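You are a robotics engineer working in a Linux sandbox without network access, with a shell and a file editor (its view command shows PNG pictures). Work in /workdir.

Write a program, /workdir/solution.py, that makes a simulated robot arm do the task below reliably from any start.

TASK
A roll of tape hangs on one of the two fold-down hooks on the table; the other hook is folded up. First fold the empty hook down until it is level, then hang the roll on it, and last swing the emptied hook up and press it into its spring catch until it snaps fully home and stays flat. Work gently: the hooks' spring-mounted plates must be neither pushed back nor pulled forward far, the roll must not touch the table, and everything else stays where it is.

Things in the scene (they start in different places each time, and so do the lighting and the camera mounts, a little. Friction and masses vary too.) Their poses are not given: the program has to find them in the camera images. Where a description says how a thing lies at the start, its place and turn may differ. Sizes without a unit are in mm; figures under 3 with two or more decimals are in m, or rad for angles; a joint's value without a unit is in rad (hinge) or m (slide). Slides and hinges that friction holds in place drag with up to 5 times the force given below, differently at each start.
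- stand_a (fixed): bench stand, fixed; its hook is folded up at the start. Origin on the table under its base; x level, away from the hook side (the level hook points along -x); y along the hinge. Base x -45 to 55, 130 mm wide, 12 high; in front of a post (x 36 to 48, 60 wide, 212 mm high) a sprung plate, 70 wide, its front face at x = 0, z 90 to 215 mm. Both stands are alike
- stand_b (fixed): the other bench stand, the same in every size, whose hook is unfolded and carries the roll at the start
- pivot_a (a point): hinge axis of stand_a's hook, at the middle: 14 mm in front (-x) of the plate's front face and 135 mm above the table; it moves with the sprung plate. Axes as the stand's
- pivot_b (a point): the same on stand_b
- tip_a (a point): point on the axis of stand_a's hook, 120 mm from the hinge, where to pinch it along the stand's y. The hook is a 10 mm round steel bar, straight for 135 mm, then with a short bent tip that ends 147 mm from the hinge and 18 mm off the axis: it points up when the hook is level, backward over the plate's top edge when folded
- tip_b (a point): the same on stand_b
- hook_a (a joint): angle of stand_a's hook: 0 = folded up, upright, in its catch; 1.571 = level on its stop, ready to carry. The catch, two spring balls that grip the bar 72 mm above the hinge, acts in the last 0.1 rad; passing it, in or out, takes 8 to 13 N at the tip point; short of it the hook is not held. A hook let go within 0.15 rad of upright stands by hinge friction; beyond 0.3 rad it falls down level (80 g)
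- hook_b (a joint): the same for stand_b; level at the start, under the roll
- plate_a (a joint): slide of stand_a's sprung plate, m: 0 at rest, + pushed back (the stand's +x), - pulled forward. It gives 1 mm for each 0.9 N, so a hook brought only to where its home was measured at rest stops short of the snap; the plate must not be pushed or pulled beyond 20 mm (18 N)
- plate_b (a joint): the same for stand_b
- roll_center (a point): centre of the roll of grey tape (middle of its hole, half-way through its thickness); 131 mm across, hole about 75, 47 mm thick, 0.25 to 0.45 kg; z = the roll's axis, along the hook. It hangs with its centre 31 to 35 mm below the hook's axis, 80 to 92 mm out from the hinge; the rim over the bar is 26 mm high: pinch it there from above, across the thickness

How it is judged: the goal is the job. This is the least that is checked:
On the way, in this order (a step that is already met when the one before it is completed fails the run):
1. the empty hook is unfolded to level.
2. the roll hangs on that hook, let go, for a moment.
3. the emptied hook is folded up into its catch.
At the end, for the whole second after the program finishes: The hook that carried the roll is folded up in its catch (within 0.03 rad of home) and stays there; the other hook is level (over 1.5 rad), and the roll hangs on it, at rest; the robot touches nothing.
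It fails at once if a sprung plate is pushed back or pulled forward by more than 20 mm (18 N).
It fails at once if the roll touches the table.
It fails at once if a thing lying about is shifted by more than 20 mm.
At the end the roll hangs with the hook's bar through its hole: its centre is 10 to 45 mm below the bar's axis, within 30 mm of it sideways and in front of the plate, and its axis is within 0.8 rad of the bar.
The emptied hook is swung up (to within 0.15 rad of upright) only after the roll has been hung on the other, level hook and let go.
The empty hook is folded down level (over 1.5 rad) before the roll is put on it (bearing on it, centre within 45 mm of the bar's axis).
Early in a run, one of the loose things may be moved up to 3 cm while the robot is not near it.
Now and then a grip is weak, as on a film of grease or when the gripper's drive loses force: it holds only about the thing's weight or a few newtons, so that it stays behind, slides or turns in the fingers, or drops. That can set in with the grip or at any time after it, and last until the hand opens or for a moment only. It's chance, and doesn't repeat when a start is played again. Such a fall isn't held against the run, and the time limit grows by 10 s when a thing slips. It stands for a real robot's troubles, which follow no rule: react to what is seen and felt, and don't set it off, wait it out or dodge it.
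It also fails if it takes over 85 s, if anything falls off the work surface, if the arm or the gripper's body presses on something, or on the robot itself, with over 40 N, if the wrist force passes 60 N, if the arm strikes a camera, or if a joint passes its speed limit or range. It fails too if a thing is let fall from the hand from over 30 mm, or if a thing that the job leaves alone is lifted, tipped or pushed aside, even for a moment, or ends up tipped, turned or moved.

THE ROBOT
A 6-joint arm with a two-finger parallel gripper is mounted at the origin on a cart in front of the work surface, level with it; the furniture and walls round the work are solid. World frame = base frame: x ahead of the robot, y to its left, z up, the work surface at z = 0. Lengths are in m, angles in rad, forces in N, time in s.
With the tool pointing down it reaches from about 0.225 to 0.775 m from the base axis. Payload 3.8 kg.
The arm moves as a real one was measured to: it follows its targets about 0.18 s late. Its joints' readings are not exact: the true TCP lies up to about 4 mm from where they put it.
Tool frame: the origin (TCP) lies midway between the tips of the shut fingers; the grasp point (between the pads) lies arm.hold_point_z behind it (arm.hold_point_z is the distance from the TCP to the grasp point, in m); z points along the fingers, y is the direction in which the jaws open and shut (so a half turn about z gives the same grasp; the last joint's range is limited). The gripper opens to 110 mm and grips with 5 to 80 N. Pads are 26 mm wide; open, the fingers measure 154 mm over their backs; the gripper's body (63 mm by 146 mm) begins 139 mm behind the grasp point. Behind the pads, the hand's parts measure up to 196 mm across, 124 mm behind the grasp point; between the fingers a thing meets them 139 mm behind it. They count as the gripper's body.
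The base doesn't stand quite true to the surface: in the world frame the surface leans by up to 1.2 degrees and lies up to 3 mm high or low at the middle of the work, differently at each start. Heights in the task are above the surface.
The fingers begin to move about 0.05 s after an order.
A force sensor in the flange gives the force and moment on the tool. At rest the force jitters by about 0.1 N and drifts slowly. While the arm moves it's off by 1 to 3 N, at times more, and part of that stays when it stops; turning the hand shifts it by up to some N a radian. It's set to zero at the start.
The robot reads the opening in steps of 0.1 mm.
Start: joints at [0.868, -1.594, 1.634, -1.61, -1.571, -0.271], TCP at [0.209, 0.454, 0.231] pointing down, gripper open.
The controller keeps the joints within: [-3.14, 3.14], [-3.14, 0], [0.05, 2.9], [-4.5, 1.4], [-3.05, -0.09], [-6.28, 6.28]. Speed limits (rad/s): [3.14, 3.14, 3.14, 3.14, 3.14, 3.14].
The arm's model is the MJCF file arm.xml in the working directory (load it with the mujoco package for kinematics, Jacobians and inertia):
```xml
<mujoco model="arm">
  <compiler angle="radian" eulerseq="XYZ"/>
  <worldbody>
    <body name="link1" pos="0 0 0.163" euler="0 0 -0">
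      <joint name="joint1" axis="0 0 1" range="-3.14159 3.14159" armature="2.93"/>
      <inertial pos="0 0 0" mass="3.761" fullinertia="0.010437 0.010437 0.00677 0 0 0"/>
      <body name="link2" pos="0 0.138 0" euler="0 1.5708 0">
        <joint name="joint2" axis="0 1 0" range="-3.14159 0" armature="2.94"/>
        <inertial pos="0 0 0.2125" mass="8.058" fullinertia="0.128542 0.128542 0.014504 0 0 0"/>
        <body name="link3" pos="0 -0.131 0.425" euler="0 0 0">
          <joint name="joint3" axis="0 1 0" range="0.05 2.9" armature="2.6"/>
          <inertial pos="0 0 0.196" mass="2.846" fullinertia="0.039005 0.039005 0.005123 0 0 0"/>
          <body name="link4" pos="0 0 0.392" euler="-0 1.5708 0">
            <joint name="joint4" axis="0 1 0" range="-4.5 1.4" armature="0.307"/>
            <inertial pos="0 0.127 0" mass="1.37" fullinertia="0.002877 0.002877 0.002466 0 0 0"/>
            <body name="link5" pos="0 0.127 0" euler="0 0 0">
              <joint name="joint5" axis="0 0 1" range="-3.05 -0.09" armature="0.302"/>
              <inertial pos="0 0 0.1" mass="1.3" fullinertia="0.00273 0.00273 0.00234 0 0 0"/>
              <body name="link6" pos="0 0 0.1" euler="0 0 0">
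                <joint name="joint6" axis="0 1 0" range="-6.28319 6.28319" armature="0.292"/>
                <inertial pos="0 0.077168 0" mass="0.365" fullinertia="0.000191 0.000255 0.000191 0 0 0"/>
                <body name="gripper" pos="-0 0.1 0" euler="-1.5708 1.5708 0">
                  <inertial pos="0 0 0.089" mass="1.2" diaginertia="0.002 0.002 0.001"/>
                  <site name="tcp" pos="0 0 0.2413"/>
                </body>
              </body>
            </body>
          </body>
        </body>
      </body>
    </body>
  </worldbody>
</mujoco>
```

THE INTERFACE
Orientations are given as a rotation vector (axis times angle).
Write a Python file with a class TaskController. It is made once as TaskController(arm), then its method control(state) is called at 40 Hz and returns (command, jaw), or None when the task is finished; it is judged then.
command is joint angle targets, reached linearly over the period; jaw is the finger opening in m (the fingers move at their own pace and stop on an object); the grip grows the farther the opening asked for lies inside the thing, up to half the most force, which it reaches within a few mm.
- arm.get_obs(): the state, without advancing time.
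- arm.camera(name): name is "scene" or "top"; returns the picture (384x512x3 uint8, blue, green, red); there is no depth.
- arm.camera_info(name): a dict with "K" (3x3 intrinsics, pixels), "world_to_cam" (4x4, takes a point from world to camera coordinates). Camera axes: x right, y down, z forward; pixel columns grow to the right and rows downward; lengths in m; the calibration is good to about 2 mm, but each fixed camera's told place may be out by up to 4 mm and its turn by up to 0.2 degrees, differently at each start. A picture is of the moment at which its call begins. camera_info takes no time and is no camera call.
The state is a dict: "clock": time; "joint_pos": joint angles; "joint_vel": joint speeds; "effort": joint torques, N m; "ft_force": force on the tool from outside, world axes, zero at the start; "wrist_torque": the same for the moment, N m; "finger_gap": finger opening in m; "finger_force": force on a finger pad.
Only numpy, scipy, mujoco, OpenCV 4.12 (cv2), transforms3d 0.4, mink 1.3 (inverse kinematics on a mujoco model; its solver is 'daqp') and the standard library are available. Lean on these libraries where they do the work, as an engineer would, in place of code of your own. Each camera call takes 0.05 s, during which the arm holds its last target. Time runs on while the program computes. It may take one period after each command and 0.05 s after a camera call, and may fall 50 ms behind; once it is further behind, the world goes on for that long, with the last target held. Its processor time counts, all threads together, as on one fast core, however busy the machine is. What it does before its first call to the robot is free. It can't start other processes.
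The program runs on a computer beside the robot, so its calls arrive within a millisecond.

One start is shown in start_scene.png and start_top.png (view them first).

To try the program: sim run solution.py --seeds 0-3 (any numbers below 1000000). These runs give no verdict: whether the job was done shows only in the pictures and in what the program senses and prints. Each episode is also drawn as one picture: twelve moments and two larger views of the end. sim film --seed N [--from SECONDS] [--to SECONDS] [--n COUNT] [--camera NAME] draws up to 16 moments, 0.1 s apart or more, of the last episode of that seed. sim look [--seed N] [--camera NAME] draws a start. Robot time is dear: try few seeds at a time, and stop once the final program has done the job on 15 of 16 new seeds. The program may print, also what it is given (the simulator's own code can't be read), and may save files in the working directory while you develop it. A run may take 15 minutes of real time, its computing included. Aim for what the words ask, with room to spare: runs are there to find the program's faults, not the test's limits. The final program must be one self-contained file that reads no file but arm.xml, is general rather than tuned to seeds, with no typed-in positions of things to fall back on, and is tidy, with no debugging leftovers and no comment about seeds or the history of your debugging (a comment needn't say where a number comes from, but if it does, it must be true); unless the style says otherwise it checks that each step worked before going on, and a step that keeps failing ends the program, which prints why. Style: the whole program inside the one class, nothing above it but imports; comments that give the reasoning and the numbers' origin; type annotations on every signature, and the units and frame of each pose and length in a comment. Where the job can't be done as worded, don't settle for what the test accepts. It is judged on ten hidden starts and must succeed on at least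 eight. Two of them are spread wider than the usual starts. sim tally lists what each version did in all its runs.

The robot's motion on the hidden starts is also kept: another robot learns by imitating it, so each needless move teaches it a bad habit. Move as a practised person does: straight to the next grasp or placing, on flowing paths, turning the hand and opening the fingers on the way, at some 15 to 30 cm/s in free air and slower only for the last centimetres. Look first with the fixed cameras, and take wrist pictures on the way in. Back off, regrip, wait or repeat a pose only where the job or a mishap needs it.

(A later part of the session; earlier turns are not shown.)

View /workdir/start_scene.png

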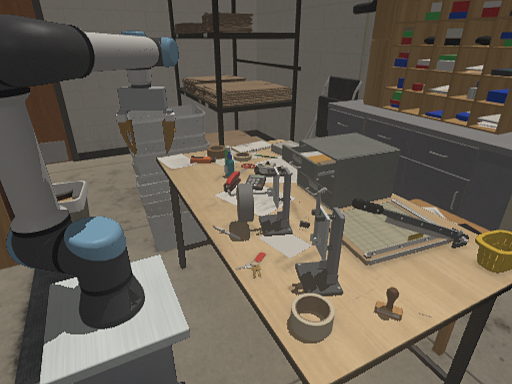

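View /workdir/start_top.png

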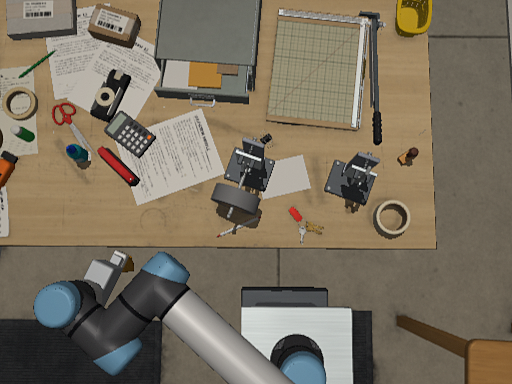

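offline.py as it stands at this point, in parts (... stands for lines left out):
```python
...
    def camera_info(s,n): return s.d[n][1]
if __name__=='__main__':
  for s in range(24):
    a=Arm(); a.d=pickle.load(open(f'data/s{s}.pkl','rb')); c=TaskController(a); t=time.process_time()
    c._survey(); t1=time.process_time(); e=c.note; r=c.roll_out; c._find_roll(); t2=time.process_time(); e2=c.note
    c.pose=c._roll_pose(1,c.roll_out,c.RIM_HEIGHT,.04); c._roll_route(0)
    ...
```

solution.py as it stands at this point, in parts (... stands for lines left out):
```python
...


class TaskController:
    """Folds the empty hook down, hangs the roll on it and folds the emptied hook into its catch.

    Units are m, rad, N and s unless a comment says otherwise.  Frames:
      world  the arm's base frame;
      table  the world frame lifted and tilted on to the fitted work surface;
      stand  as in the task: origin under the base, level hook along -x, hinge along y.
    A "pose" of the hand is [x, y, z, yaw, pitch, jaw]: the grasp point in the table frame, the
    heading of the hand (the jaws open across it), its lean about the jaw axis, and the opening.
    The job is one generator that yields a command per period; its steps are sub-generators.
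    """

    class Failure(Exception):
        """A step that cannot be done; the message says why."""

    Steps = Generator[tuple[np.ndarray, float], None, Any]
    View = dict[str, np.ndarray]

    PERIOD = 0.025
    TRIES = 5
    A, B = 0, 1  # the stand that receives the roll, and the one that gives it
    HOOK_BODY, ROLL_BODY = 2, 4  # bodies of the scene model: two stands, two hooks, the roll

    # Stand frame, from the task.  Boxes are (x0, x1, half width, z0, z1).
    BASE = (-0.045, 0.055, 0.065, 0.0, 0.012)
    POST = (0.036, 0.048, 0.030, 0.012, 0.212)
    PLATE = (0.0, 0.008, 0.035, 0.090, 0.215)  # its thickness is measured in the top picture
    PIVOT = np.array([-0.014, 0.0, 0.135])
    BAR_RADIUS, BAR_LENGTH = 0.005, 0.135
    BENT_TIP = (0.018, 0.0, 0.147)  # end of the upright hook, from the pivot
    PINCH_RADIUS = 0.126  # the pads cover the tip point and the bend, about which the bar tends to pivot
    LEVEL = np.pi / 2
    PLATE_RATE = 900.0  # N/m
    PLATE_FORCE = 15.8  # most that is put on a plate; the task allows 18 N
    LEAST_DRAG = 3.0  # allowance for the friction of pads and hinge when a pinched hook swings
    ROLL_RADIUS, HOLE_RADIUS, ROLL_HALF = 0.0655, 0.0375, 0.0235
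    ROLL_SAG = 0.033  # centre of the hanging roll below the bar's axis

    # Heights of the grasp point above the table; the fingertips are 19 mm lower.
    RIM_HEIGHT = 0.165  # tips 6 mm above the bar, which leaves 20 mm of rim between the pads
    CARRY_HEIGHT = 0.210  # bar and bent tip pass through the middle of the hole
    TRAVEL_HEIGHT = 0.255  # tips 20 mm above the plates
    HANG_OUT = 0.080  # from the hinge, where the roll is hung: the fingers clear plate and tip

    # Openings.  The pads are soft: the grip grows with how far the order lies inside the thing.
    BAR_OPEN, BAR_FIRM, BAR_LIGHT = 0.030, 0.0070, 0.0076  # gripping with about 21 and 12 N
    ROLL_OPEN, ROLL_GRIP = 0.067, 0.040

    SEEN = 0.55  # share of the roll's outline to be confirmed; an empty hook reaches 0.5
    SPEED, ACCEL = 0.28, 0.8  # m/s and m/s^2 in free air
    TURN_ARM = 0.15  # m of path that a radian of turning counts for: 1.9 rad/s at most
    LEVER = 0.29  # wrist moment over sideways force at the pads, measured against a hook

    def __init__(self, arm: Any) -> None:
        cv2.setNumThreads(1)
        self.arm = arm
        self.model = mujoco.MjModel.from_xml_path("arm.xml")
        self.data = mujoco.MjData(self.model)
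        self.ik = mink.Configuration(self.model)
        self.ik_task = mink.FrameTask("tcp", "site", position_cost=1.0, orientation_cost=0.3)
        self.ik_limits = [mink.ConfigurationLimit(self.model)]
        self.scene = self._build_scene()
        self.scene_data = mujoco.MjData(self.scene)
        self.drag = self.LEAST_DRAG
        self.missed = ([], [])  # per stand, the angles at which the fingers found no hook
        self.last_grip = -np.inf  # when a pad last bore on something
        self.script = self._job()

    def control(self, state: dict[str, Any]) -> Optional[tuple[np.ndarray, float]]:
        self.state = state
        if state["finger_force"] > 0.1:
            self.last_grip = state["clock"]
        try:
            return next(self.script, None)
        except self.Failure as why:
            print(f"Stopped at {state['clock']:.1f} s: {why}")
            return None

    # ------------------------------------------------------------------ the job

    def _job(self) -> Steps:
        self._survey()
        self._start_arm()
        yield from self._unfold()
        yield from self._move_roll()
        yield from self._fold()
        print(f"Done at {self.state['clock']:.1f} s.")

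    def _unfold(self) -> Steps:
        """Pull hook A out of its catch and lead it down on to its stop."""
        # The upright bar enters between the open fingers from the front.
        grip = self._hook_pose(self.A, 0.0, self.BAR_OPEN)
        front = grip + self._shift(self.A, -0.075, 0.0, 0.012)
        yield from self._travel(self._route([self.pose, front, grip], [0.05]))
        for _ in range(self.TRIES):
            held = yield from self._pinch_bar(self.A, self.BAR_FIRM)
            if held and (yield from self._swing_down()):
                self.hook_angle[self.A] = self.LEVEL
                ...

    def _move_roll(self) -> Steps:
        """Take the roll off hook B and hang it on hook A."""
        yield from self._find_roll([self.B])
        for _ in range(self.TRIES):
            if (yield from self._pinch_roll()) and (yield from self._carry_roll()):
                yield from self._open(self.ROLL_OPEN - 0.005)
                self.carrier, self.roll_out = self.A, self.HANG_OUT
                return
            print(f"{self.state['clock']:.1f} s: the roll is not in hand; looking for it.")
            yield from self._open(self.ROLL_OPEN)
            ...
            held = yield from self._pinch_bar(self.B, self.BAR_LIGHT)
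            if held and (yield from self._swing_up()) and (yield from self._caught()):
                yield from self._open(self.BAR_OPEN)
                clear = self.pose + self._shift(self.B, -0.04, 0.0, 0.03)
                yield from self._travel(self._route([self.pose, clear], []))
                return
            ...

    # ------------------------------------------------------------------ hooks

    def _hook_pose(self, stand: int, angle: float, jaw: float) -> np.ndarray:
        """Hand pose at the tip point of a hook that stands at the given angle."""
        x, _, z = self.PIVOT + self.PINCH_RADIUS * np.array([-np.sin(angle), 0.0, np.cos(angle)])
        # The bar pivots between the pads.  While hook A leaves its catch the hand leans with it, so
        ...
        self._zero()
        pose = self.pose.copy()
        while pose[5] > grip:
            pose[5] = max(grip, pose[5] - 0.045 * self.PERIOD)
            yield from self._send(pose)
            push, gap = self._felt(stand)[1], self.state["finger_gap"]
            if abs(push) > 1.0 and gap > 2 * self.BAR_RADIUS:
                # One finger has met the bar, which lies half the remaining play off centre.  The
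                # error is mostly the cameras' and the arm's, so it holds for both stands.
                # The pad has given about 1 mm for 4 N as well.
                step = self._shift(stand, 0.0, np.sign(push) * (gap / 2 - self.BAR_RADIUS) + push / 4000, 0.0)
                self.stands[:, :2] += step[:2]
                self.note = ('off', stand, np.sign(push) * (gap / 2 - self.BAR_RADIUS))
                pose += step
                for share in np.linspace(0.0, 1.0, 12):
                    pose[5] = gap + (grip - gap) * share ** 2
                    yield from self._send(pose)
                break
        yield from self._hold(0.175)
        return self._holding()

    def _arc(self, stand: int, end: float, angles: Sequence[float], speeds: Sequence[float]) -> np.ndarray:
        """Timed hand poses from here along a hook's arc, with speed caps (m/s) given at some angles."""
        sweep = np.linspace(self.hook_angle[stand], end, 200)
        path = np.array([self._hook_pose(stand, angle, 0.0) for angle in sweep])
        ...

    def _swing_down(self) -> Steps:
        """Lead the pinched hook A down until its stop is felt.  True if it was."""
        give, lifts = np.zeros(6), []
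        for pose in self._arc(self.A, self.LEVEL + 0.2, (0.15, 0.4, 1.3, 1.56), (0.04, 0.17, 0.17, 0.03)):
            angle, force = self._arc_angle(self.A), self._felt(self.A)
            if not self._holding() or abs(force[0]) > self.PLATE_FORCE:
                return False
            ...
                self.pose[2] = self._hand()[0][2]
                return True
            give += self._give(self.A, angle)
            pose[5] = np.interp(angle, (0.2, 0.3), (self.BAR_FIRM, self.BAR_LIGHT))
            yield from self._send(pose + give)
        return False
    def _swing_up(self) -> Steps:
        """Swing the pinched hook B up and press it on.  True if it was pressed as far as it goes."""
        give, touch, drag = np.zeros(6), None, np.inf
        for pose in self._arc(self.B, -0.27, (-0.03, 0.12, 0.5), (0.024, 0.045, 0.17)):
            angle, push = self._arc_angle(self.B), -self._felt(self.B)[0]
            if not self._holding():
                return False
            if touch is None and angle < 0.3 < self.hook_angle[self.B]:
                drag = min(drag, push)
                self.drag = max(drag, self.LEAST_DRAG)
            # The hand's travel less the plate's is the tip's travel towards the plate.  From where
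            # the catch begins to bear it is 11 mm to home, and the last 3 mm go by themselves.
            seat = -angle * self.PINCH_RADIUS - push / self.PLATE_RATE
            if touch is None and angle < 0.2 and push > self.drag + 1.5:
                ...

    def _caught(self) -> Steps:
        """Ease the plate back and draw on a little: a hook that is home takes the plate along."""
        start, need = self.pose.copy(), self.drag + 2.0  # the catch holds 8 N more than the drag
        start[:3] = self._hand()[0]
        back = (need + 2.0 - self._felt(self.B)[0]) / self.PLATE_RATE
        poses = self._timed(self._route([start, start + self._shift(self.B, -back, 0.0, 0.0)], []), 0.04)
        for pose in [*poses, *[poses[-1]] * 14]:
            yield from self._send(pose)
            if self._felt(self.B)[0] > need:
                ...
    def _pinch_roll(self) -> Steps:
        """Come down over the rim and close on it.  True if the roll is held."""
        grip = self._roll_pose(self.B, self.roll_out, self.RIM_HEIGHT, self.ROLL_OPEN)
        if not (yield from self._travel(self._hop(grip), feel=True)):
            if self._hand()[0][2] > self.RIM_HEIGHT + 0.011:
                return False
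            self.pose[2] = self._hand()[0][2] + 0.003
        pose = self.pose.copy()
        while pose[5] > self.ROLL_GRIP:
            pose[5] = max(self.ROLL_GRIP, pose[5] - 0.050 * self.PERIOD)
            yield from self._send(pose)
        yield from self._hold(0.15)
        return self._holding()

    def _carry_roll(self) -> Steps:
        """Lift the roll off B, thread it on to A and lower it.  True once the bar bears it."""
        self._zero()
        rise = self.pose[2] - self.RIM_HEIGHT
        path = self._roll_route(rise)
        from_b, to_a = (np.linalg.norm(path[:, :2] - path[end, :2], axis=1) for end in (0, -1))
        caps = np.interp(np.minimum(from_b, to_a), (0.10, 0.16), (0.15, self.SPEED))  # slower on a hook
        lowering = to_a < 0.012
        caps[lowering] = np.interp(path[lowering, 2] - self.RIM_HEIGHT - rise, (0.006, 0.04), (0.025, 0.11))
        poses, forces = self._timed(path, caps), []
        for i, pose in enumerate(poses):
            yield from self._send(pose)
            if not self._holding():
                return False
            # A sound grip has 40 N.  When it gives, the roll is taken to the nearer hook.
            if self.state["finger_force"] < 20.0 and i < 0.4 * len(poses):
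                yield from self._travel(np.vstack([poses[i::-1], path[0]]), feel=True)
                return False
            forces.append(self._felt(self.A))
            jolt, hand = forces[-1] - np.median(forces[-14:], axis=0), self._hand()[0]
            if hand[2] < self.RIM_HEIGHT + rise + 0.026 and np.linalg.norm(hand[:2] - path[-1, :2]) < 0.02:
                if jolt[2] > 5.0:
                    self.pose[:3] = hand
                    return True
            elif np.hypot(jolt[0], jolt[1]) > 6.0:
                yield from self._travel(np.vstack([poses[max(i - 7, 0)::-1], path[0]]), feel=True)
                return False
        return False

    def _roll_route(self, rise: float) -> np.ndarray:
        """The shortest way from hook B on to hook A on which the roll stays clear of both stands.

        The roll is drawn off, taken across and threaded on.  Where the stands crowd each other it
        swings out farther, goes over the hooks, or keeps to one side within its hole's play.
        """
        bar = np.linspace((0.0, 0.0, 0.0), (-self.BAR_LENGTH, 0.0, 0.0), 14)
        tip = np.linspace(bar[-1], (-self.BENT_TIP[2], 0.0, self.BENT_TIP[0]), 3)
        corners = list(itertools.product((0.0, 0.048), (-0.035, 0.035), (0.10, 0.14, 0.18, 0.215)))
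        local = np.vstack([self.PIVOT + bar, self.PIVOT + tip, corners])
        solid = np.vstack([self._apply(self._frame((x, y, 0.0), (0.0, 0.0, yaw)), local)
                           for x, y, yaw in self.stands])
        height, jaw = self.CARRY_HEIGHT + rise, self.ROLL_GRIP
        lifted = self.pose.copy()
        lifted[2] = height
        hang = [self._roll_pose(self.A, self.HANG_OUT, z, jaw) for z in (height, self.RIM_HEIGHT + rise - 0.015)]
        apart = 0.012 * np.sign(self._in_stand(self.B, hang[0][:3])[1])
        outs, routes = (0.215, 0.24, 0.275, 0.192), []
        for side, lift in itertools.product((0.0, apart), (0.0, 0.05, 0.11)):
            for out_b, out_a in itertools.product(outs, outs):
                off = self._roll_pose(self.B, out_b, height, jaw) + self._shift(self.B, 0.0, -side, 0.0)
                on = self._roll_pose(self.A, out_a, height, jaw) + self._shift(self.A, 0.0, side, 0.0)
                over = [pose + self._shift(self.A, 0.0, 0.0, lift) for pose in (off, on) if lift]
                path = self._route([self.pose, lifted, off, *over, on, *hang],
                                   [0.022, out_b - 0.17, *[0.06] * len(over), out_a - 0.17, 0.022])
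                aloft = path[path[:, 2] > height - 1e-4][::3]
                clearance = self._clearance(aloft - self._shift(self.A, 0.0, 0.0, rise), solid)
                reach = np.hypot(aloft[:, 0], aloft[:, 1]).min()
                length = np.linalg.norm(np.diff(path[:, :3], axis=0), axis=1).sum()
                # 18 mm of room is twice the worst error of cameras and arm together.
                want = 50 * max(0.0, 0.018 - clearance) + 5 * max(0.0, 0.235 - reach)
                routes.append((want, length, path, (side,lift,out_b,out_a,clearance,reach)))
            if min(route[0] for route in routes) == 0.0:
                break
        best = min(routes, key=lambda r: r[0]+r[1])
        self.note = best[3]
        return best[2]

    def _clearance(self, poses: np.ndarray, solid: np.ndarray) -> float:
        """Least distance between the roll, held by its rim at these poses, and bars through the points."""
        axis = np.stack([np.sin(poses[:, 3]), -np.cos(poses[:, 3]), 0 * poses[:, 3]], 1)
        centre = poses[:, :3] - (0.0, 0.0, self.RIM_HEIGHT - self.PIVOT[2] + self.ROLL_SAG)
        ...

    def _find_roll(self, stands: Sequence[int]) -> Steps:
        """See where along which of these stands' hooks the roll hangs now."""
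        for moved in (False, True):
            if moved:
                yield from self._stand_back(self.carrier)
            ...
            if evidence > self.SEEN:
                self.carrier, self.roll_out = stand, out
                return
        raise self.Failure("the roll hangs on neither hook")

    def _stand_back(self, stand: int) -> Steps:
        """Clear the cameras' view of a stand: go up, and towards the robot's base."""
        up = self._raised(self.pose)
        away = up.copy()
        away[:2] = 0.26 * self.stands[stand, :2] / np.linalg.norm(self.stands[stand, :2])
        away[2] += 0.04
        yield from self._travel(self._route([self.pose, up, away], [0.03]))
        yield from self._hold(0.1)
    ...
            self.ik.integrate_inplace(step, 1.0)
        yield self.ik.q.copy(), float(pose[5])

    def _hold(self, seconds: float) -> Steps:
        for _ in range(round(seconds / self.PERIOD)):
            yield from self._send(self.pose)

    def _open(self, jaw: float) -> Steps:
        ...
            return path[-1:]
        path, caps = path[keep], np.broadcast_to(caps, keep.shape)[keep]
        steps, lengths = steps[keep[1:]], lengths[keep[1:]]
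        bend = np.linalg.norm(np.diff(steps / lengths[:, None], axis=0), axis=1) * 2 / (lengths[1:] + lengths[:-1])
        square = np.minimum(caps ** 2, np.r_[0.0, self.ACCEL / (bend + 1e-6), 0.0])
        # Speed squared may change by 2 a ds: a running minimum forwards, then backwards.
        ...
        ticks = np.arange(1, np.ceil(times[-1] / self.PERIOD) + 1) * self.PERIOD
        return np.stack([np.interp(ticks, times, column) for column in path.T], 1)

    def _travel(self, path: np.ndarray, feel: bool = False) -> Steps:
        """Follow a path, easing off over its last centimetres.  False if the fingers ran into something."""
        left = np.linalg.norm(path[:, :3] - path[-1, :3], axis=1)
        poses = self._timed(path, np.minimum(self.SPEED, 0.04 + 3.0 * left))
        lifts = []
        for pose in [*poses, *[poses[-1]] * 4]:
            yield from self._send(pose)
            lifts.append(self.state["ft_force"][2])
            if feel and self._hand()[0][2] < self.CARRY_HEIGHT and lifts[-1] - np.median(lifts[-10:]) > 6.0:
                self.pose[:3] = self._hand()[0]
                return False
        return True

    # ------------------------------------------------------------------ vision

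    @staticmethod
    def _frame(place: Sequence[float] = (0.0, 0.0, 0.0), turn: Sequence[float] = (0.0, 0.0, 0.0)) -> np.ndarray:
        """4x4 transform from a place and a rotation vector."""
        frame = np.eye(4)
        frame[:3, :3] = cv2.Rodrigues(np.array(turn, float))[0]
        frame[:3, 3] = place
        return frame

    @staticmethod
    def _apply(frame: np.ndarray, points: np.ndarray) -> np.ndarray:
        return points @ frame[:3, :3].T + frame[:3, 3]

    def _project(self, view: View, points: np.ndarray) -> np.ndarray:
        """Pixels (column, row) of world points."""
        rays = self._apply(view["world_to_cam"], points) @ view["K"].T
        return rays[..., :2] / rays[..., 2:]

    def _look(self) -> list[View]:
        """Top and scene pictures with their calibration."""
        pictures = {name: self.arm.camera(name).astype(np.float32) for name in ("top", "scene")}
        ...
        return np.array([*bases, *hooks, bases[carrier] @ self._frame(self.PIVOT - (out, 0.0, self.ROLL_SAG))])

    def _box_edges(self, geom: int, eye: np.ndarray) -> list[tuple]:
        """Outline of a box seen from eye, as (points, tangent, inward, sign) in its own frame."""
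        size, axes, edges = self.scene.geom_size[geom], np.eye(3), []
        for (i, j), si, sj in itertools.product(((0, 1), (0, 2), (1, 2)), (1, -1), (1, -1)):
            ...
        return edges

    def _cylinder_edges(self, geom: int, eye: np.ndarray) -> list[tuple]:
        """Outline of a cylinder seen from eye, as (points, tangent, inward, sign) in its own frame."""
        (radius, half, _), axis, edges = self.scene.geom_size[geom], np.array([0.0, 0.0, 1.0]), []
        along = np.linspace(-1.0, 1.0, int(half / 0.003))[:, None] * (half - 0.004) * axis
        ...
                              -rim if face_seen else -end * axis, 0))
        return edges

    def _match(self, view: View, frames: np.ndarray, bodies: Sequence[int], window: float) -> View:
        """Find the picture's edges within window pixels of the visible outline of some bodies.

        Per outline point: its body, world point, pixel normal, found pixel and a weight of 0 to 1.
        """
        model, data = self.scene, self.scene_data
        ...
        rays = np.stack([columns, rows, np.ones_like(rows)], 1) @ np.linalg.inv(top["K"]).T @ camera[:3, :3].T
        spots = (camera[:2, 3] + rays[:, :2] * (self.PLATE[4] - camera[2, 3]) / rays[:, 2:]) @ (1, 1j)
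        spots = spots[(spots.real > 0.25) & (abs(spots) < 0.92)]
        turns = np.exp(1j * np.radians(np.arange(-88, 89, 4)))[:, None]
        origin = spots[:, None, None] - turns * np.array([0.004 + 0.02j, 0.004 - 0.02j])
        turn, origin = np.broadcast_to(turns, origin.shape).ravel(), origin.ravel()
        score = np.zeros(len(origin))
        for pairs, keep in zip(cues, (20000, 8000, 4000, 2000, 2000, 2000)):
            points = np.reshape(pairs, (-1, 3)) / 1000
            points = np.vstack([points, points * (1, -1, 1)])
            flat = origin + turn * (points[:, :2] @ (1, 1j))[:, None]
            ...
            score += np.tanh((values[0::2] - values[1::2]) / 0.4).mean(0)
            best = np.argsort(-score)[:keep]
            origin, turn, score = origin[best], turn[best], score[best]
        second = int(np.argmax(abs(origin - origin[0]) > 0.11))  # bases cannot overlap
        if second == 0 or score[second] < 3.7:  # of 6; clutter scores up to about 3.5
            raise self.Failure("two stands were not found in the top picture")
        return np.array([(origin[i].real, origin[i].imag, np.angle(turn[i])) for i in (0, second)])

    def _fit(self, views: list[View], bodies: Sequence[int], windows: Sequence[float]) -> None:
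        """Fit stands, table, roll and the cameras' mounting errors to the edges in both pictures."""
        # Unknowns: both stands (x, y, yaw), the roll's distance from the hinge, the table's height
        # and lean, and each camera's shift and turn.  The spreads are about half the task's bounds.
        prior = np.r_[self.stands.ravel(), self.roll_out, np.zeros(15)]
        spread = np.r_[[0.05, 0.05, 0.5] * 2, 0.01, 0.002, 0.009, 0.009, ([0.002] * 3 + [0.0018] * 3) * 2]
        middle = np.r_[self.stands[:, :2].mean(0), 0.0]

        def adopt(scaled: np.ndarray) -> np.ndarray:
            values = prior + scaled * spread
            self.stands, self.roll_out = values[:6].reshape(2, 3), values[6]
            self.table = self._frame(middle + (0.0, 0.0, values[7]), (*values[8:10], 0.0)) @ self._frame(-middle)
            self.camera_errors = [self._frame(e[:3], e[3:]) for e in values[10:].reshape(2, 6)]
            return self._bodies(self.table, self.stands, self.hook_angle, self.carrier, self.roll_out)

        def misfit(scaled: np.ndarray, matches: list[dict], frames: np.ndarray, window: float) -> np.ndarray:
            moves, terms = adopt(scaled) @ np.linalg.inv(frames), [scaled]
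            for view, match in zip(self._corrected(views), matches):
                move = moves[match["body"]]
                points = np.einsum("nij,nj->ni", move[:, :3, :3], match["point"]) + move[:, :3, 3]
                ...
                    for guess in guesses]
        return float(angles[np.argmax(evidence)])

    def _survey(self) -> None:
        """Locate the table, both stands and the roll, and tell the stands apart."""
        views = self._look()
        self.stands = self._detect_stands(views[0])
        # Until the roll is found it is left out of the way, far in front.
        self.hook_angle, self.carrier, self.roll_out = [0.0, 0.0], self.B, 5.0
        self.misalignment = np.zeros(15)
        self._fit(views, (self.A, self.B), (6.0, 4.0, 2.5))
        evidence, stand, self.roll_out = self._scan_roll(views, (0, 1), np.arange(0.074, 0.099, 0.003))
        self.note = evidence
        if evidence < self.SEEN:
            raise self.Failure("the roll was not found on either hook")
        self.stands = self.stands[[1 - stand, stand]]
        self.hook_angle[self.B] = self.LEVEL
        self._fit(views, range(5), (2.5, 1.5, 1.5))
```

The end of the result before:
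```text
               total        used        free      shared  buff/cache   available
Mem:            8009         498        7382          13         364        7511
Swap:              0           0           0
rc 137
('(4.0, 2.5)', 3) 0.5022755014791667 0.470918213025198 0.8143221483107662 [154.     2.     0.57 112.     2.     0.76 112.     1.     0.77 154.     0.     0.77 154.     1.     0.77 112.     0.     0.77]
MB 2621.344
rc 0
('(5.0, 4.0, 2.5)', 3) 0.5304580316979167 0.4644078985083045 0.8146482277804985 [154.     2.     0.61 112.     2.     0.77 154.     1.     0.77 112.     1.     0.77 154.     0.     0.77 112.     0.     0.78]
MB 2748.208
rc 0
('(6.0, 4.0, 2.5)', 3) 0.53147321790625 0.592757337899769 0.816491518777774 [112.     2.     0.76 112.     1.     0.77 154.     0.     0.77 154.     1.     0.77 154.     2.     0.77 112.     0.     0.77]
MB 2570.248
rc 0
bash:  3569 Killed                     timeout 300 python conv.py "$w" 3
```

```bash
cd /workdir; python - <<'E'
s=open('solution.py').read()
def rep(a,b):
    global s
    assert s.count(a)==1,(s.count(a),a)
    s=s.replace(a,b)
def between(a,b,new):
    global s
    i=s.index(a); j=s.index(b,i) if b else len(s)
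    s=s[:i]+new+s[j:]

between('    """Folds the empty','    def control','''    """Folds the empty hook down, hangs the roll on it and folds the emptied hook into its catch.

    Units are m, rad, N and s unless a comment says otherwise.  Frames:
      world  the arm's base frame;
      table  the world frame lifted and tilted on to the fitted work surface;
      stand  as in the task: origin under the base, level hook along -x, hinge along y.
    A "pose" of the hand is [x, y, z, yaw, pitch, jaw]: the grasp point in the table frame, the
    heading of the hand (the jaws open across it), its lean about the jaw axis, and the opening.
    A path is an array of poses.  A hook's angle is 0 upright and pi/2 level.

    The cameras place the stands to a few mm and touch does the rest.  The job is one generator
    that yields a command per period; its steps are sub-generators that return whether they worked.
    """

    class Failure(Exception):
        """A step that cannot be done; the message says why."""

    Steps = Generator[tuple[np.ndarray, float], None, Any]
    Arrays = dict[str, np.ndarray]

    PERIOD = 0.025
    TRIES = 5  # per step
    A, B = 0, 1  # the stand that receives the roll, and the one that gives it
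    HOOK_BODY, ROLL_BODY = 2, 4  # bodies of the scene model: two stands, two hooks, the roll

    # Sizes from the task, stand frame.  Boxes are (x0, x1, half width, z0, z1).
    BASE = (-0.045, 0.055, 0.065, 0.0, 0.012)
    POST = (0.036, 0.048, 0.030, 0.012, 0.212)
    PLATE = (0.0, 0.008, 0.035, 0.090, 0.215)  # its thickness was measured in top pictures
    PIVOT = np.array([-0.014, 0.0, 0.135])
    BAR_RADIUS, BAR_LENGTH = 0.005, 0.135
    TIP_OUT, TIP_UP = 0.147, 0.018  # end of the level hook's bent tip, from the pivot
    ROLL_RADIUS, HOLE_RADIUS, ROLL_HALF = 0.0655, 0.0375, 0.0235
    ROLL_SAG = 0.033  # centre of the hanging roll below the bar's axis
    LEVEL = np.pi / 2
    PLATE_RATE = 900.0  # N/m

    # Distances from the hinge, along the hook.
    PINCH_RADIUS = 0.126  # the pads cover the tip point and the bend, about which the bar pivots
    HANG_OUT = 0.080  # where the roll is hung: the fingers clear both the plate and the bent tip

    # Heights of the grasp point, table frame; the fingertips are 19 mm lower.
    RIM_HEIGHT = 0.165  # tips 6 mm above the bar, which leaves 20 mm of rim between the pads
    CARRY_HEIGHT = 0.210  # bar and bent tip pass through the middle of the hole
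    TRAVEL_HEIGHT = 0.255  # tips 21 mm above the plates

    # Openings.  The pads are soft: the grip grows with how far the order lies inside the thing.
    BAR_OPEN, ROLL_OPEN = 0.030, 0.067  # 10 mm of play on each side
    BAR_FIRM, BAR_LIGHT, ROLL_GRIP = 0.0070, 0.0076, 0.040  # measured: about 21, 11 and 40 N

    PLATE_FORCE = 15.8  # a push or pull on a plate ends here at the latest; the task allows 18 N
    LEAST_DRAG = 3.0  # at the pads, for their and the hinge's friction; measured: mostly 2 to 4 N
    LEVER = 0.29  # wrist moment over sideways force at the pads, measured against a hook
    SPEED, ACCEL = 0.28, 0.8  # m/s and m/s^2 in free air
    TURN_ARM = 0.15  # m of path that a radian of turning counts for: 1.9 rad/s at most
    SEEN = 0.55  # share of an outline to be confirmed; true ones score about 0.8, false ones 0.3

    def __init__(self, arm: Any) -> None:
        cv2.setNumThreads(1)
        self.arm = arm
        self.model = mujoco.MjModel.from_xml_path("arm.xml")
        self.data = mujoco.MjData(self.model)
        self.ik = mink.Configuration(self.model)
        self.ik_task = mink.FrameTask("tcp", "site", position_cost=1.0, orientation_cost=0.3)
        self.ik_limits = [mink.ConfigurationLimit(self.model)]
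        self.scene = self._build_scene()
        self.scene_data = mujoco.MjData(self.scene)

        # What is known of the scene; _survey fills it in.
        self.table = np.eye(4)  # table frame to world frame
        self.seen_stands = np.zeros((2, 3))  # (x, y, yaw), table frame, as the cameras have them
        self.stands = np.zeros((2, 3))  # the same, corrected by touch
        self.camera_errors = [np.eye(4), np.eye(4)]  # told camera frame to fitted camera frame
        self.misalignment = np.zeros(15)  # table and camera unknowns of _fit, in units of spread
        self.hook_angle = [0.0, self.LEVEL]
        self.missed: tuple[list[float], list[float]] = ([], [])  # angles at which no hook was found
        self.carrier, self.roll_out = self.B, 0.0  # the roll's stand and distance from its hinge

        # The hand; _start_arm fills it in.
        self.state: dict[str, Any] = {}
        self.pose = np.zeros(6)  # the last one ordered
        self.down = np.eye(4)  # turns the hand's upright frame into the downward tool frame
        self.rest = (np.zeros(3), np.zeros(3))  # wrist force and moment without load, world axes
        self.last_grip = -np.inf  # when a pad last bore on something
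        self.drag = self.LEAST_DRAG
        self.script = self._job()

''')
s=s.replace("list[View]","list[Arrays]").replace(": View",": Arrays").replace("-> View","-> Arrays").replace("list[dict]","list[dict[str, np.ndarray]]")
rep("(-self.BENT_TIP[2], 0.0, self.BENT_TIP[0])","(-self.TIP_OUT, 0.0, self.TIP_UP)")
rep('''Optional[tuple[np.ndarray, float]]:
''','''Optional[tuple[np.ndarray, float]]:
        """Joint targets and finger opening for the next period, or None at the end."""
''')
import re
s=re.sub(r" *self\.note = .*\n","",s)
rep("                self.carrier, self.roll_out = self.A, self.HANG_OUT\n","                self.carrier, self.roll_out = self.A, self.HANG_OUT\n")
rep("        for _ in range(self.TRIES):\n            if (yield from self._pinch_roll())","        for _ in range(self.TRIES):\n            if (yield from self._pinch_roll())")
rep("        yield from self._find_roll([self.B])\n","        yield from self._find_roll([self.B])  # it may have been slid along since the first look\n")
rep("                clear = self.pose","                # Leave forwards and upwards, away from the bent tip.\n                clear = self.pose")
rep('"""Hand pose at the tip point of a hook','"""Hand pose for pinching a hook')
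rep("            pose[5] = max(grip, pose[5] - 0.045 * self.PERIOD)\n","            pose[5] = max(grip, pose[5] - 0.045 * self.PERIOD)  # m/s; a touch stays below some 8 N\n")
rep('''                # One finger has met the bar, which lies half the remaining play off centre.  The
                # error is mostly the cameras' and the arm's, so it holds for both stands.
                # The pad has given about 1 mm for 4 N as well.
''','''                # One finger has met the bar, which lies off centre by half the remaining play and
                # by what the pad has given, about 1 mm for 4 N.  The error is mostly the cameras'
                # and the arm's, so it holds for both stands.
''')
rep("                for share in np.linspace(0.0, 1.0, 12):\n","                for share in np.linspace(0.0, 1.0, 12):  # the fingers wait for the slower arm\n")
rep('''        """Timed hand poses from here along a hook's arc, with speed caps (m/s) given at some angles."""''','''        """Timed poses from here along a hook's arc to the angle end, with speeds (m/s) at some angles."""''')
rep('''        give, lifts = np.zeros(6), []
        for pose in self._arc(self.A''','''        give, lifts = np.zeros(6), []
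        # Slow in the catch and above the stop; the arc runs on past level until the stop is met.
        for pose in self._arc(self.A''')
rep("            pose[5] = np.interp(angle, (0.2, 0.3)","            # Past the catch a lighter grip lets the bar pivot more easily.\n            pose[5] = np.interp(angle, (0.2, 0.3)")
rep('''        for pose in self._arc(self.B, -0.27''','''        # The arc runs on past upright: the plate gives way, and the bar trails in the pads.
        for pose in self._arc(self.B, -0.27''')
rep('''            if touch is None and angle < 0.3 < self''','''            # The least push on the last stretch before the catch is friction alone.
            if touch is None and angle < 0.3 < self''')
rep('''From where
            # the catch begins to bear it is 11 mm to home, and the last 3 mm go by themselves.''','''From where
            # the catch begins to bear it is about 11 mm to home, and the last few go by themselves.''')
rep("# the catch holds 8 N more than the drag","# the catch holds 8 N or more, a free hook none")
rep("        for pose in [*poses, *[poses[-1]] * 14]:","        for pose in [*poses, *[poses[-1]] * 14]:  # the arm is late")
rep('''            via = []
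        else:
''','''            via = []
        else:
            # The fingers closed on nothing, so the cameras have to tell.
''')
rep('''        if not (yield from self._travel(self._hop(grip), feel=True)):
''','''        if not (yield from self._travel(self._hop(grip), feel=True)):
            # Stopped high up, a finger stands on the roll; stopped low, only on the bar.
''')
rep("pose[5] - 0.050 * self.PERIOD)\n","pose[5] - 0.070 * self.PERIOD)  # m/s; the roll centres itself\n")

between('    def _carry_roll','    def _clearance','''    def _carry_roll(self) -> Steps:
        """Lift the roll off B, thread it on to A and lower it.  True once the bar bears it."""
        self._zero()
        rise = self.pose[2] - self.RIM_HEIGHT  # not 0 if the fingertips have felt the bar
        path = self._roll_route(rise)
        from_b, to_a = (np.linalg.norm(path[:, :2] - path[end, :2], axis=1) for end in (0, -1))
        # Speed caps in m/s: moderate with a hook in the hole, and slow just before the bar bears.
        caps = np.interp(np.minimum(from_b, to_a), (0.10, 0.16), (0.15, self.SPEED))
        lowering = to_a < 0.012
        caps[lowering] = np.interp(path[lowering, 2] - self.RIM_HEIGHT - rise, (0.006, 0.04), (0.025, 0.11))
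        poses, forces = self._timed(path, caps), []
        for i, pose in enumerate(poses):
            yield from self._send(pose)
            if not self._holding():
                return False
            forces.append(self._felt(self.A))
            jolt, hand = forces[-1] - np.median(forces[-14:], axis=0), self._hand()[0]
            # A roll that has slid in the fingers meets the bar up to 20 mm early.
            landing = hand[2] < self.RIM_HEIGHT + rise + 0.026 and np.linalg.norm(hand[:2] - path[-1, :2]) < 0.02
            if landing and jolt[2] > 5.0:
                self.pose[:3] = hand
                return True
            # Go back to B after a knock, or if the grip has lost half its force while B is nearer.
            knocked = not landing and np.hypot(jolt[0], jolt[1]) > 6.0
            if knocked or (self.state["finger_force"] < 20.0 and i < 0.4 * len(poses)):
                reached = max(i - 7, 0)  # the arm is 7 periods behind its orders
                yield from self._travel(np.vstack([poses[reached::-1], path[0]]), feel=True)
                return False
        return False

    def _roll_route(self, rise: float) -> np.ndarray:
        """The shortest path from hook B on to hook A on which the roll stays clear of both stands.

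        The roll is drawn off, taken across and threaded on.  Where the stands crowd each other it
        swings out farther, goes over the hooks, or keeps to one side within its hole's play.
        """
        bar = np.linspace((0.0, 0.0, 0.0), (-self.BAR_LENGTH, 0.0, 0.0), 14)
        tip = np.linspace(bar[-1], (-self.TIP_OUT, 0.0, self.TIP_UP), 3)
        corners = list(itertools.product((self.PLATE[0], self.POST[1]), (-self.PLATE[2], self.PLATE[2]),
                                         np.linspace(self.PLATE[3], self.PLATE[4], 4)))
        local = np.vstack([self.PIVOT + bar, self.PIVOT + tip, corners])
        solid = np.vstack([self._apply(self._frame((x, y, rise), (0.0, 0.0, yaw)), local)
                           for x, y, yaw in self.stands])
        height, jaw = self.CARRY_HEIGHT + rise, self.ROLL_GRIP
        lifted = np.r_[self.pose[:2], height, self.pose[3:]]
        # The path ends 15 mm too low, so that the bar is met whatever the error in height.
        hang = [self._roll_pose(self.A, self.HANG_OUT, z, jaw) for z in (height, self.RIM_HEIGHT + rise - 0.015)]
        apart = 0.012 * np.sign(self._in_stand(self.B, hang[0][:3])[1])
        # Distances from the hinge at which to turn off; the roll is past the tip at 0.176.
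        outs, paths, costs = (0.192, 0.215, 0.24, 0.275), [], []
        for side, lift in itertools.product((0.0, apart), (0.0, 0.05, 0.11)):
            for out_b, out_a in itertools.product(outs, outs):
                off = self._roll_pose(self.B, out_b, height, jaw) + self._shift(self.B, 0.0, -side, 0.0)
                on = self._roll_pose(self.A, out_a, height, jaw) + self._shift(self.A, 0.0, side, 0.0)
                over = [pose + self._shift(self.A, 0.0, 0.0, lift) for pose in (off, on) if lift]
                path = self._route([self.pose, lifted, off, *over, on, *hang],
                                   [0.022, out_b - 0.17, *[0.06] * len(over), out_a - 0.17, 0.022])
                aloft = path[path[:, 2] > height - 1e-4][::3]
                # Wanted: 18 mm of room, and a hand outside the 225 mm that the arm cannot reach into.
                lack = (50 * max(0.0, 0.018 - self._clearance(aloft, solid))
                        + 5 * max(0.0, 0.235 - np.hypot(aloft[:, 0], aloft[:, 1]).min()))
                paths.append(path)
                costs.append((lack, np.linalg.norm(np.diff(path[:, :3], axis=0), axis=1).sum()))
            if min(costs)[0] == 0.0:
                break
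        return paths[int(np.argmin(np.sum(costs, axis=1)))]

''')
rep('''"""Least distance between the roll, held by its rim at these poses, and bars through the points."""''','''"""Least room between the roll, held at these poses, and bars through the points (table frame)."""''')
between("        for moved in (False, True):","        raise self.Failure(\"the roll hangs",'''        for attempt in range(self.TRIES):
            evidence, stand, out = self._scan_roll(self._look(), stands, np.arange(0.040, 0.121, 0.002))
            if evidence > self.SEEN:
                self.carrier, self.roll_out = stand, out
                return
            # The arm hides it, or else it is still swinging.
            yield from self._stand_back(self.carrier) if attempt == 0 else self._hold(0.7)
''')
rep("        away[:2] = 0.26 * self.stands[stand, :2] / np.linalg.norm(self.stands[stand, :2])\n","        away[:2] = 0.26 * self.stands[stand, :2] / np.linalg.norm(self.stands[stand, :2])  # just within reach\n")
between("    def _travel","    # ------------------------------------------------------------------ vision",'''    def _travel(self, path: np.ndarray, feel: bool = False) -> Steps:
        """Follow a path, easing off over its last centimetres.  True if its end was reached.

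        With feel, stop if the fingers come down on something or lose what they carry.
        """
        left = np.linalg.norm(path[:, :3] - path[-1, :3], axis=1)
        poses = self._timed(path, np.minimum(self.SPEED, 0.04 + 3.0 * left))
        lifts, carrying = [], self._holding()
        for pose in [*poses, *[poses[-1]] * 4]:  # the arm is late
            yield from self._send(pose)
            hand = self._hand()[0]
            lifts.append(self.state["ft_force"][2])
            landed = hand[2] < self.RIM_HEIGHT + 0.035 and lifts[-1] - np.median(lifts[-10:]) > 6.0
            if feel and (landed or (carrying and not self._holding())):
                self.pose[:3] = hand
                return False
        return True

''')
rep('''    def _hold(self, seconds: float) -> Steps:
''','''    def _hold(self, seconds: float) -> Steps:
        """Keep the present order."""
''')
rep('''points: np.ndarray) -> np.ndarray:
        return points @ frame''','''points: np.ndarray) -> np.ndarray:
        """Points carried through a 4x4 transform."""
        return points @ frame''')
rep('''-> list[Arrays]:
        return [{**view''','''-> list[Arrays]:
        """The views with the fitted mounting errors taken out of their calibration."""
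        return [{**view''')
rep('''        bend = np.linalg.norm(''','''        # In a bend the sideways acceleration limits the speed.
        bend = np.linalg.norm(''')
rep('''Per outline point: its body, world point, pixel normal, found pixel and a weight of 0 to 1.''','''Per outline point: its body, world point and normal in the picture, the edge's pixel and
        shift along that normal, a weight of 0 to 1 for the edge, and whether the point is visible.''')
rep('''"""Outline of a box seen from eye, as (points, tangent, inward, sign) in its own frame."""''','''"""Outline of a box seen from eye, as (points, tangent, inward, sign), all in its own frame.

        The sign says whether the inside is brighter (1), darker (-1) or may be either (0).
        """''')
rep('''"""Outline of a cylinder seen from eye, as (points, tangent, inward, sign) in its own frame."""''','''"""The same for a cylinder: two grazing lines and, for the roll, the free parts of its rims."""''')
rep('''-> np.ndarray:
        """Rough (x, y, yaw) of both stands, world frame, from the top picture."""''','''-> list[tuple[float, float, float]]:
        """The three likeliest places (x, y, yaw) of a stand in the top picture, world frame."""''')
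rep("        turns = np.exp(","        # Places and headings are complex numbers; the hooks point to the robot's side.\n        turns = np.exp(")
rep("        for pairs, keep in zip(","        for pairs, keep in zip(")
rep("        score = np.zeros(len(origin))\n","        score = np.zeros(len(origin))\n        # Each cue thins out the guesses, which keeps the search fast.\n")
between("        second = int(","    def _fit",'''        places = []
        while len(places) < 3 and len(origin):
            places.append((origin[0].real, origin[0].imag, float(np.angle(turn[0]))))
            free = abs(origin - origin[0]) > 0.11  # bases cannot overlap
            origin, turn = origin[free], turn[free]
        return places

''')
rep('''to the edges in both pictures."""''','''to the edges in both pictures.

        Edges are matched anew in each round, within that round's window (pixels).
        """''')
rep('''        def adopt(scaled: np.ndarray) -> np.ndarray:
''','''        def adopt(scaled: np.ndarray) -> np.ndarray:
            """Take these unknowns as the scene, and return the bodies' world frames."""
''')
rep('''frames: np.ndarray, window: float) -> np.ndarray:
            moves''','''frames: np.ndarray,
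                   window: float) -> np.ndarray:
            """Residuals: the unknowns from their priors, and the outlines from their edges (pixels)."""
            moves''')
between("    def _survey",None,'''    def _survey(self) -> None:
        """Locate the table, both stands and the roll, and tell the stands apart."""
        views = self._look()
        for pair in itertools.combinations(self._detect_stands(views[0]), 2):
            self.stands, self.misalignment = np.array(pair), np.zeros(15)
            # The stands alone first, with the roll put out of the way, 5 m in front.
            self.hook_angle, self.roll_out = [0.0, 0.0], 5.0
            self._fit(views, (self.A, self.B), (6.0, 4.0, 2.5))
            # The task has the roll 80 to 92 mm out at the start.
            _, stand, self.roll_out = self._scan_roll(views, (0, 1), np.arange(0.074, 0.099, 0.003))
            self.stands, self.hook_angle = self.stands[[1 - stand, stand]], [0.0, self.LEVEL]
            self._fit(views, range(self.ROLL_BODY + 1), (2.5, 1.5, 1.5))
            if all(self._evidence(views, body, self.hook_angle, self.B, self.roll_out) > self.SEEN
                   for body in (self.A, self.B, self.ROLL_BODY)):
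                return
        raise self.Failure("the two stands and the roll were not found in the pictures")
''')
open('solution.py','w').write(s)
E
awk 'length>120' solution.py; cat > chk.py <<'E'
import pickle,numpy as np,gc,ast
from offline import Arm
from solution import TaskController as TC
for n in ast.walk(ast.parse(open('solution.py').read())):
    if isinstance(n,ast.FunctionDef): assert n.returns and all(a.annotation or a.arg=='self' for a in n.args.args),n.name
    assert not isinstance(n,ast.Lambda)
good=[];bad=0
for s in list(range(24))+[165,192,196,184,154,134,140,112]:
    a=Arm(); a.d=pickle.load(open(f'data/s{s}.pkl','rb')); c=TC(a); c._survey(); ref=c.stands.copy(); V=c._look()
    good.append(min(c._evidence(V,b,c.hook_angle,1,c.roll_out) for b in (0,1,4)))
    P=c._detect_stands(V[0]); c._detect_stands=lambda v:P[::-1]   # a false place ranked first
    c._survey(); bad+=abs(c.stands-ref).max()>0.005; del c; gc.collect()
print(min(good),'wrong with false place first:',bad)
E
OMP_NUM_THREADS=1 timeout 600 python chk.py; sed -n 95,330p solution.py
```

```text
0.7708171548855346 wrong with false place first: 0
        self.rest = (np.zeros(3), np.zeros(3))  # wrist force and moment without load, world axes
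        self.last_grip = -np.inf  # when a pad last bore on something
        self.drag = self.LEAST_DRAG
        self.script = self._job()

    def control(self, state: dict[str, Any]) -> Optional[tuple[np.ndarray, float]]:
        """Joint targets and finger opening for the next period, or None at the end."""
        self.state = state
        if state["finger_force"] > 0.1:
            self.last_grip = state["clock"]
        try:
            return next(self.script, None)
        except self.Failure as why:
            print(f"Stopped at {state['clock']:.1f} s: {why}")
            return None

    # ------------------------------------------------------------------ the job

    def _job(self) -> Steps:
        self._survey()
        self._start_arm()
        yield from self._unfold()
        yield from self._move_roll()
        yield from self._fold()
        print(f"Done at {self.state['clock']:.1f} s.")

    def _unfold(self) -> Steps:
        """Pull hook A out of its catch and lead it down on to its stop."""
        # The upright bar enters between the open fingers from the front.
        grip = self._hook_pose(self.A, 0.0, self.BAR_OPEN)
        front = grip + self._shift(self.A, -0.075, 0.0, 0.012)
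        yield from self._travel(self._route([self.pose, front, grip], [0.05]))
        for _ in range(self.TRIES):
            held = yield from self._pinch_bar(self.A, self.BAR_FIRM)
            if held and (yield from self._swing_down()):
                self.hook_angle[self.A] = self.LEVEL
                # The hand has yielded sideways to the bar, so it knows best where to hang the roll.
                aside = self._in_stand(self.A, self._hand()[0])[1]
                self.stands[self.A, :2] += self._shift(self.A, 0.0, aside, 0.0)[:2]
                yield from self._open(self.BAR_OPEN)
                return
            yield from self._return_to_hook(self.A, held)
        raise self.Failure("the empty hook could not be folded down")

    def _move_roll(self) -> Steps:
        """Take the roll off hook B and hang it on hook A."""
        yield from self._find_roll([self.B])  # it may have been slid along since the first look
        for _ in range(self.TRIES):
            if (yield from self._pinch_roll()) and (yield from self._carry_roll()):
                yield from self._open(self.ROLL_OPEN - 0.005)
                self.carrier, self.roll_out = self.A, self.HANG_OUT
                return
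            print(f"{self.state['clock']:.1f} s: the roll is not in hand; looking for it.")
            yield from self._open(self.ROLL_OPEN)
            yield from self._travel(self._route([self.pose, self._raised(self.pose)], []))
            yield from self._find_roll([self.A, self.B])
            if self.carrier == self.A:
                return
        raise self.Failure("the roll could not be moved over")

    def _fold(self) -> Steps:
        """Swing hook B up and press it home."""
        yield from self._travel(self._hop(self._hook_pose(self.B, self.LEVEL, self.BAR_OPEN)))
        for _ in range(self.TRIES):
            held = yield from self._pinch_bar(self.B, self.BAR_LIGHT)
            if held and (yield from self._swing_up()) and (yield from self._caught()):
                yield from self._open(self.BAR_OPEN)
                # Leave forwards and upwards, away from the bent tip.
                clear = self.pose + self._shift(self.B, -0.04, 0.0, 0.03)
                yield from self._travel(self._route([self.pose, clear], []))
                return
            yield from self._return_to_hook(self.B, held)
        raise self.Failure("the emptied hook would not stay in its catch")

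    # ------------------------------------------------------------------ hooks

    def _hook_pose(self, stand: int, angle: float, jaw: float) -> np.ndarray:
        """Hand pose for pinching a hook that stands at the given angle."""
        x, _, z = self.PIVOT + self.PINCH_RADIUS * np.array([-np.sin(angle), 0.0, np.cos(angle)])
        # The bar pivots between the pads.  While hook A leaves its catch the hand leans with it, so
        # that the pads' twisting friction helps instead of loading the plate.  For hook B the hand
        # stays upright: leaning shifts the wrist sensor, which has to feel the snap.
        return self._at(stand, x, z, jaw, pitch=-0.2 * np.tanh(angle / 0.2) * (stand == self.A))

    def _pinch_bar(self, stand: int, grip: float) -> Steps:
        """Close on the bar to the given opening, centring the hand by touch.  True if it is held."""
        self._zero()
        pose = self.pose.copy()
        while pose[5] > grip:
            pose[5] = max(grip, pose[5] - 0.045 * self.PERIOD)  # m/s; a touch stays below some 8 N
            yield from self._send(pose)
            push, gap = self._felt(stand)[1], self.state["finger_gap"]
            if abs(push) > 1.0 and gap > 2 * self.BAR_RADIUS:
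                # One finger has met the bar, which lies off centre by half the remaining play and
                # by what the pad has given, about 1 mm for 4 N.  The error is mostly the cameras'
                # and the arm's, so it holds for both stands.
                step = self._shift(stand, 0.0, np.sign(push) * (gap / 2 - self.BAR_RADIUS) + push / 4000, 0.0)
                self.stands[:, :2] += step[:2]
                pose += step
                for share in np.linspace(0.0, 1.0, 12):  # the fingers wait for the slower arm
                    pose[5] = gap + (grip - gap) * share ** 2
                    yield from self._send(pose)
                break
        yield from self._hold(0.175)
        return self._holding()

    def _arc(self, stand: int, end: float, angles: Sequence[float], speeds: Sequence[float]) -> np.ndarray:
        """Timed poses from here along a hook's arc to the angle end, with speeds (m/s) at some angles."""
        sweep = np.linspace(self.hook_angle[stand], end, 200)
        path = np.array([self._hook_pose(stand, angle, 0.0) for angle in sweep])
        return self._timed(path + (self.pose - path[0]), np.interp(sweep, angles, speeds), 0.0)

    def _arc_angle(self, stand: int) -> float:
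        """Where the hand really is on the hook's arc."""
        x, _, z = self._in_stand(stand, self._hand()[0]) - self.PIVOT
        return float(np.arctan2(-x, z))

    def _give(self, stand: int, angle: float) -> np.ndarray:
        """This period's pose offset that relieves the hinge sideways and along the bar."""
        force, bar = self._felt(stand), np.array([-np.sin(angle), 0.0, np.cos(angle)])
        along = force @ bar - np.clip(force @ bar, -2.0, 2.0)  # the first 2 N may be sensor error
        # Gains in m/s per N, low enough for the arm's lag; the soft plate allows a higher one.
        speed = (0.0010 + 0.0012 * bar[0] ** 2) * along * bar + (0.0, 0.0006 * force[1], 0.0)
        return self._shift(stand, *speed) * self.PERIOD

    def _swing_down(self) -> Steps:
        """Lead the pinched hook A down until its stop is felt.  True if it was."""
        give, lifts = np.zeros(6), []
        # Slow in the catch and above the stop; the arc runs on past level until the stop is met.
        for pose in self._arc(self.A, self.LEVEL + 0.2, (0.15, 0.4, 1.3, 1.56), (0.04, 0.17, 0.17, 0.03)):
            angle, force = self._arc_angle(self.A), self._felt(self.A)
            if not self._holding() or abs(force[0]) > self.PLATE_FORCE:
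                return False
            lifts.append(force[2])
            if angle > self.LEVEL - 0.12 and force[2] - np.median(lifts[-16:]) > 4.5:
                self.pose[2] = self._hand()[0][2]
                return True
            give += self._give(self.A, angle)
            # Past the catch a lighter grip lets the bar pivot more easily.
            pose[5] = np.interp(angle, (0.2, 0.3), (self.BAR_FIRM, self.BAR_LIGHT))
            yield from self._send(pose + give)
        return False

    def _swing_up(self) -> Steps:
        """Swing the pinched hook B up and press it on.  True if it was pressed as far as it goes."""
        give, touch, drag = np.zeros(6), None, np.inf
        # The arc runs on past upright: the plate gives way, and the bar trails in the pads.
        for pose in self._arc(self.B, -0.27, (-0.03, 0.12, 0.5), (0.024, 0.045, 0.17)):
            angle, push = self._arc_angle(self.B), -self._felt(self.B)[0]
            if not self._holding():
                return False
            # The least push on the last stretch before the catch is friction alone.
            if touch is None and angle < 0.3 < self.hook_angle[self.B]:
                drag = min(drag, push)
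                self.drag = max(drag, self.LEAST_DRAG)
            # The hand's travel less the plate's is the tip's travel towards the plate.  From where
            # the catch begins to bear it is about 11 mm to home, and the last few go by themselves.
            seat = -angle * self.PINCH_RADIUS - push / self.PLATE_RATE
            if touch is None and angle < 0.2 and push > self.drag + 1.5:
                touch = seat
            if push > self.PLATE_FORCE or (touch is not None and seat - touch > 0.0085):
                return True
            give += self._give(self.B, angle)
            yield from self._send(pose + give)
        return touch is not None

    def _caught(self) -> Steps:
        """Ease the plate back and draw on a little: a hook that is home takes the plate along."""
        start, need = self.pose.copy(), self.drag + 2.0  # the catch holds 8 N or more, a free hook none
        start[:3] = self._hand()[0]
        back = (need + 2.0 - self._felt(self.B)[0]) / self.PLATE_RATE
        poses = self._timed(self._route([start, start + self._shift(self.B, -back, 0.0, 0.0)], []), 0.04)
        for pose in [*poses, *[poses[-1]] * 14]:  # the arm is late
            yield from self._send(pose)
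            if self._felt(self.B)[0] > need:
                self.pose[:3] = self._hand()[0]
                return True
        return False

    def _return_to_hook(self, stand: int, was_held: bool) -> Steps:
        """After a failed try: let go and bring the open fingers to where the hook is now."""
        print(f"{self.state['clock']:.1f} s: lost the hook of stand {'ab'[stand]}; taking it again.")
        self.pose[:3] = self._hand()[0]
        angle = self._arc_angle(stand)
        yield from self._open(self.BAR_OPEN)
        if was_held:
            # Lost at the catch it stays there, A in it and B just short of it; elsewhere it falls.
            self.hook_angle[stand] = self.LEVEL if angle > 0.35 else 0.1 * (stand == self.B)
            via = []
        else:
            # The fingers closed on nothing, so the cameras have to tell.
            self.missed[stand].append(self.hook_angle[stand])
            yield from self._stand_back(stand)
            self.hook_angle[stand] = self._scan_hook(self._look(), stand)
            via = [self._raised(self._hook_pose(stand, self.hook_angle[stand], self.BAR_OPEN))
                   + self._shift(stand, -0.05, 0.0, 0.0)]
        grip = self._hook_pose(stand, self.hook_angle[stand], self.BAR_OPEN)
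        yield from self._travel(self._route([self.pose, *via, grip], [0.03] * len(via)))

    # ------------------------------------------------------------------ roll

    def _roll_pose(self, stand: int, out: float, height: float, jaw: float) -> np.ndarray:
        """Hand pose over a level hook, out m from the hinge, with the jaws opening along it."""
        return self._at(stand, self.PIVOT[0] - out, height, jaw, turn=np.pi / 2)

    def _pinch_roll(self) -> Steps:
        """Come down over the rim and close on it.  True if the roll is held."""
        grip = self._roll_pose(self.B, self.roll_out, self.RIM_HEIGHT, self.ROLL_OPEN)
        if not (yield from self._travel(self._hop(grip), feel=True)):
            # Stopped high up, a finger stands on the roll; stopped low, only on the bar.
            if self._hand()[0][2] > self.RIM_HEIGHT + 0.011:
                return False
            self.pose[2] = self._hand()[0][2] + 0.003
        pose = self.pose.copy()
        while pose[5] > self.ROLL_GRIP:
            pose[5] = max(self.ROLL_GRIP, pose[5] - 0.070 * self.PERIOD)  # m/s; the roll centres itself
            yield from self._send(pose)
        yield from self._hold(0.15)
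        return self._holding()

    def _carry_roll(self) -> Steps:
        """Lift the roll off B, thread it on to A and lower it.  True once the bar bears it."""
        self._zero()
        rise = self.pose[2] - self.RIM_HEIGHT  # not 0 if the fingertips have felt the bar
        path = self._roll_route(rise)
        from_b, to_a = (np.linalg.norm(path[:, :2] - path[end, :2], axis=1) for end in (0, -1))
        # Speed caps in m/s: moderate with a hook in the hole, and slow just before the bar bears.
        caps = np.interp(np.minimum(from_b, to_a), (0.10, 0.16), (0.15, self.SPEED))
        lowering = to_a < 0.012
        caps[lowering] = np.interp(path[lowering, 2] - self.RIM_HEIGHT - rise, (0.006, 0.04), (0.025, 0.11))
        poses, forces = self._timed(path, caps), []
        for i, pose in enumerate(poses):
            yield from self._send(pose)
            if not self._holding():
                return False
            forces.append(self._felt(self.A))
```

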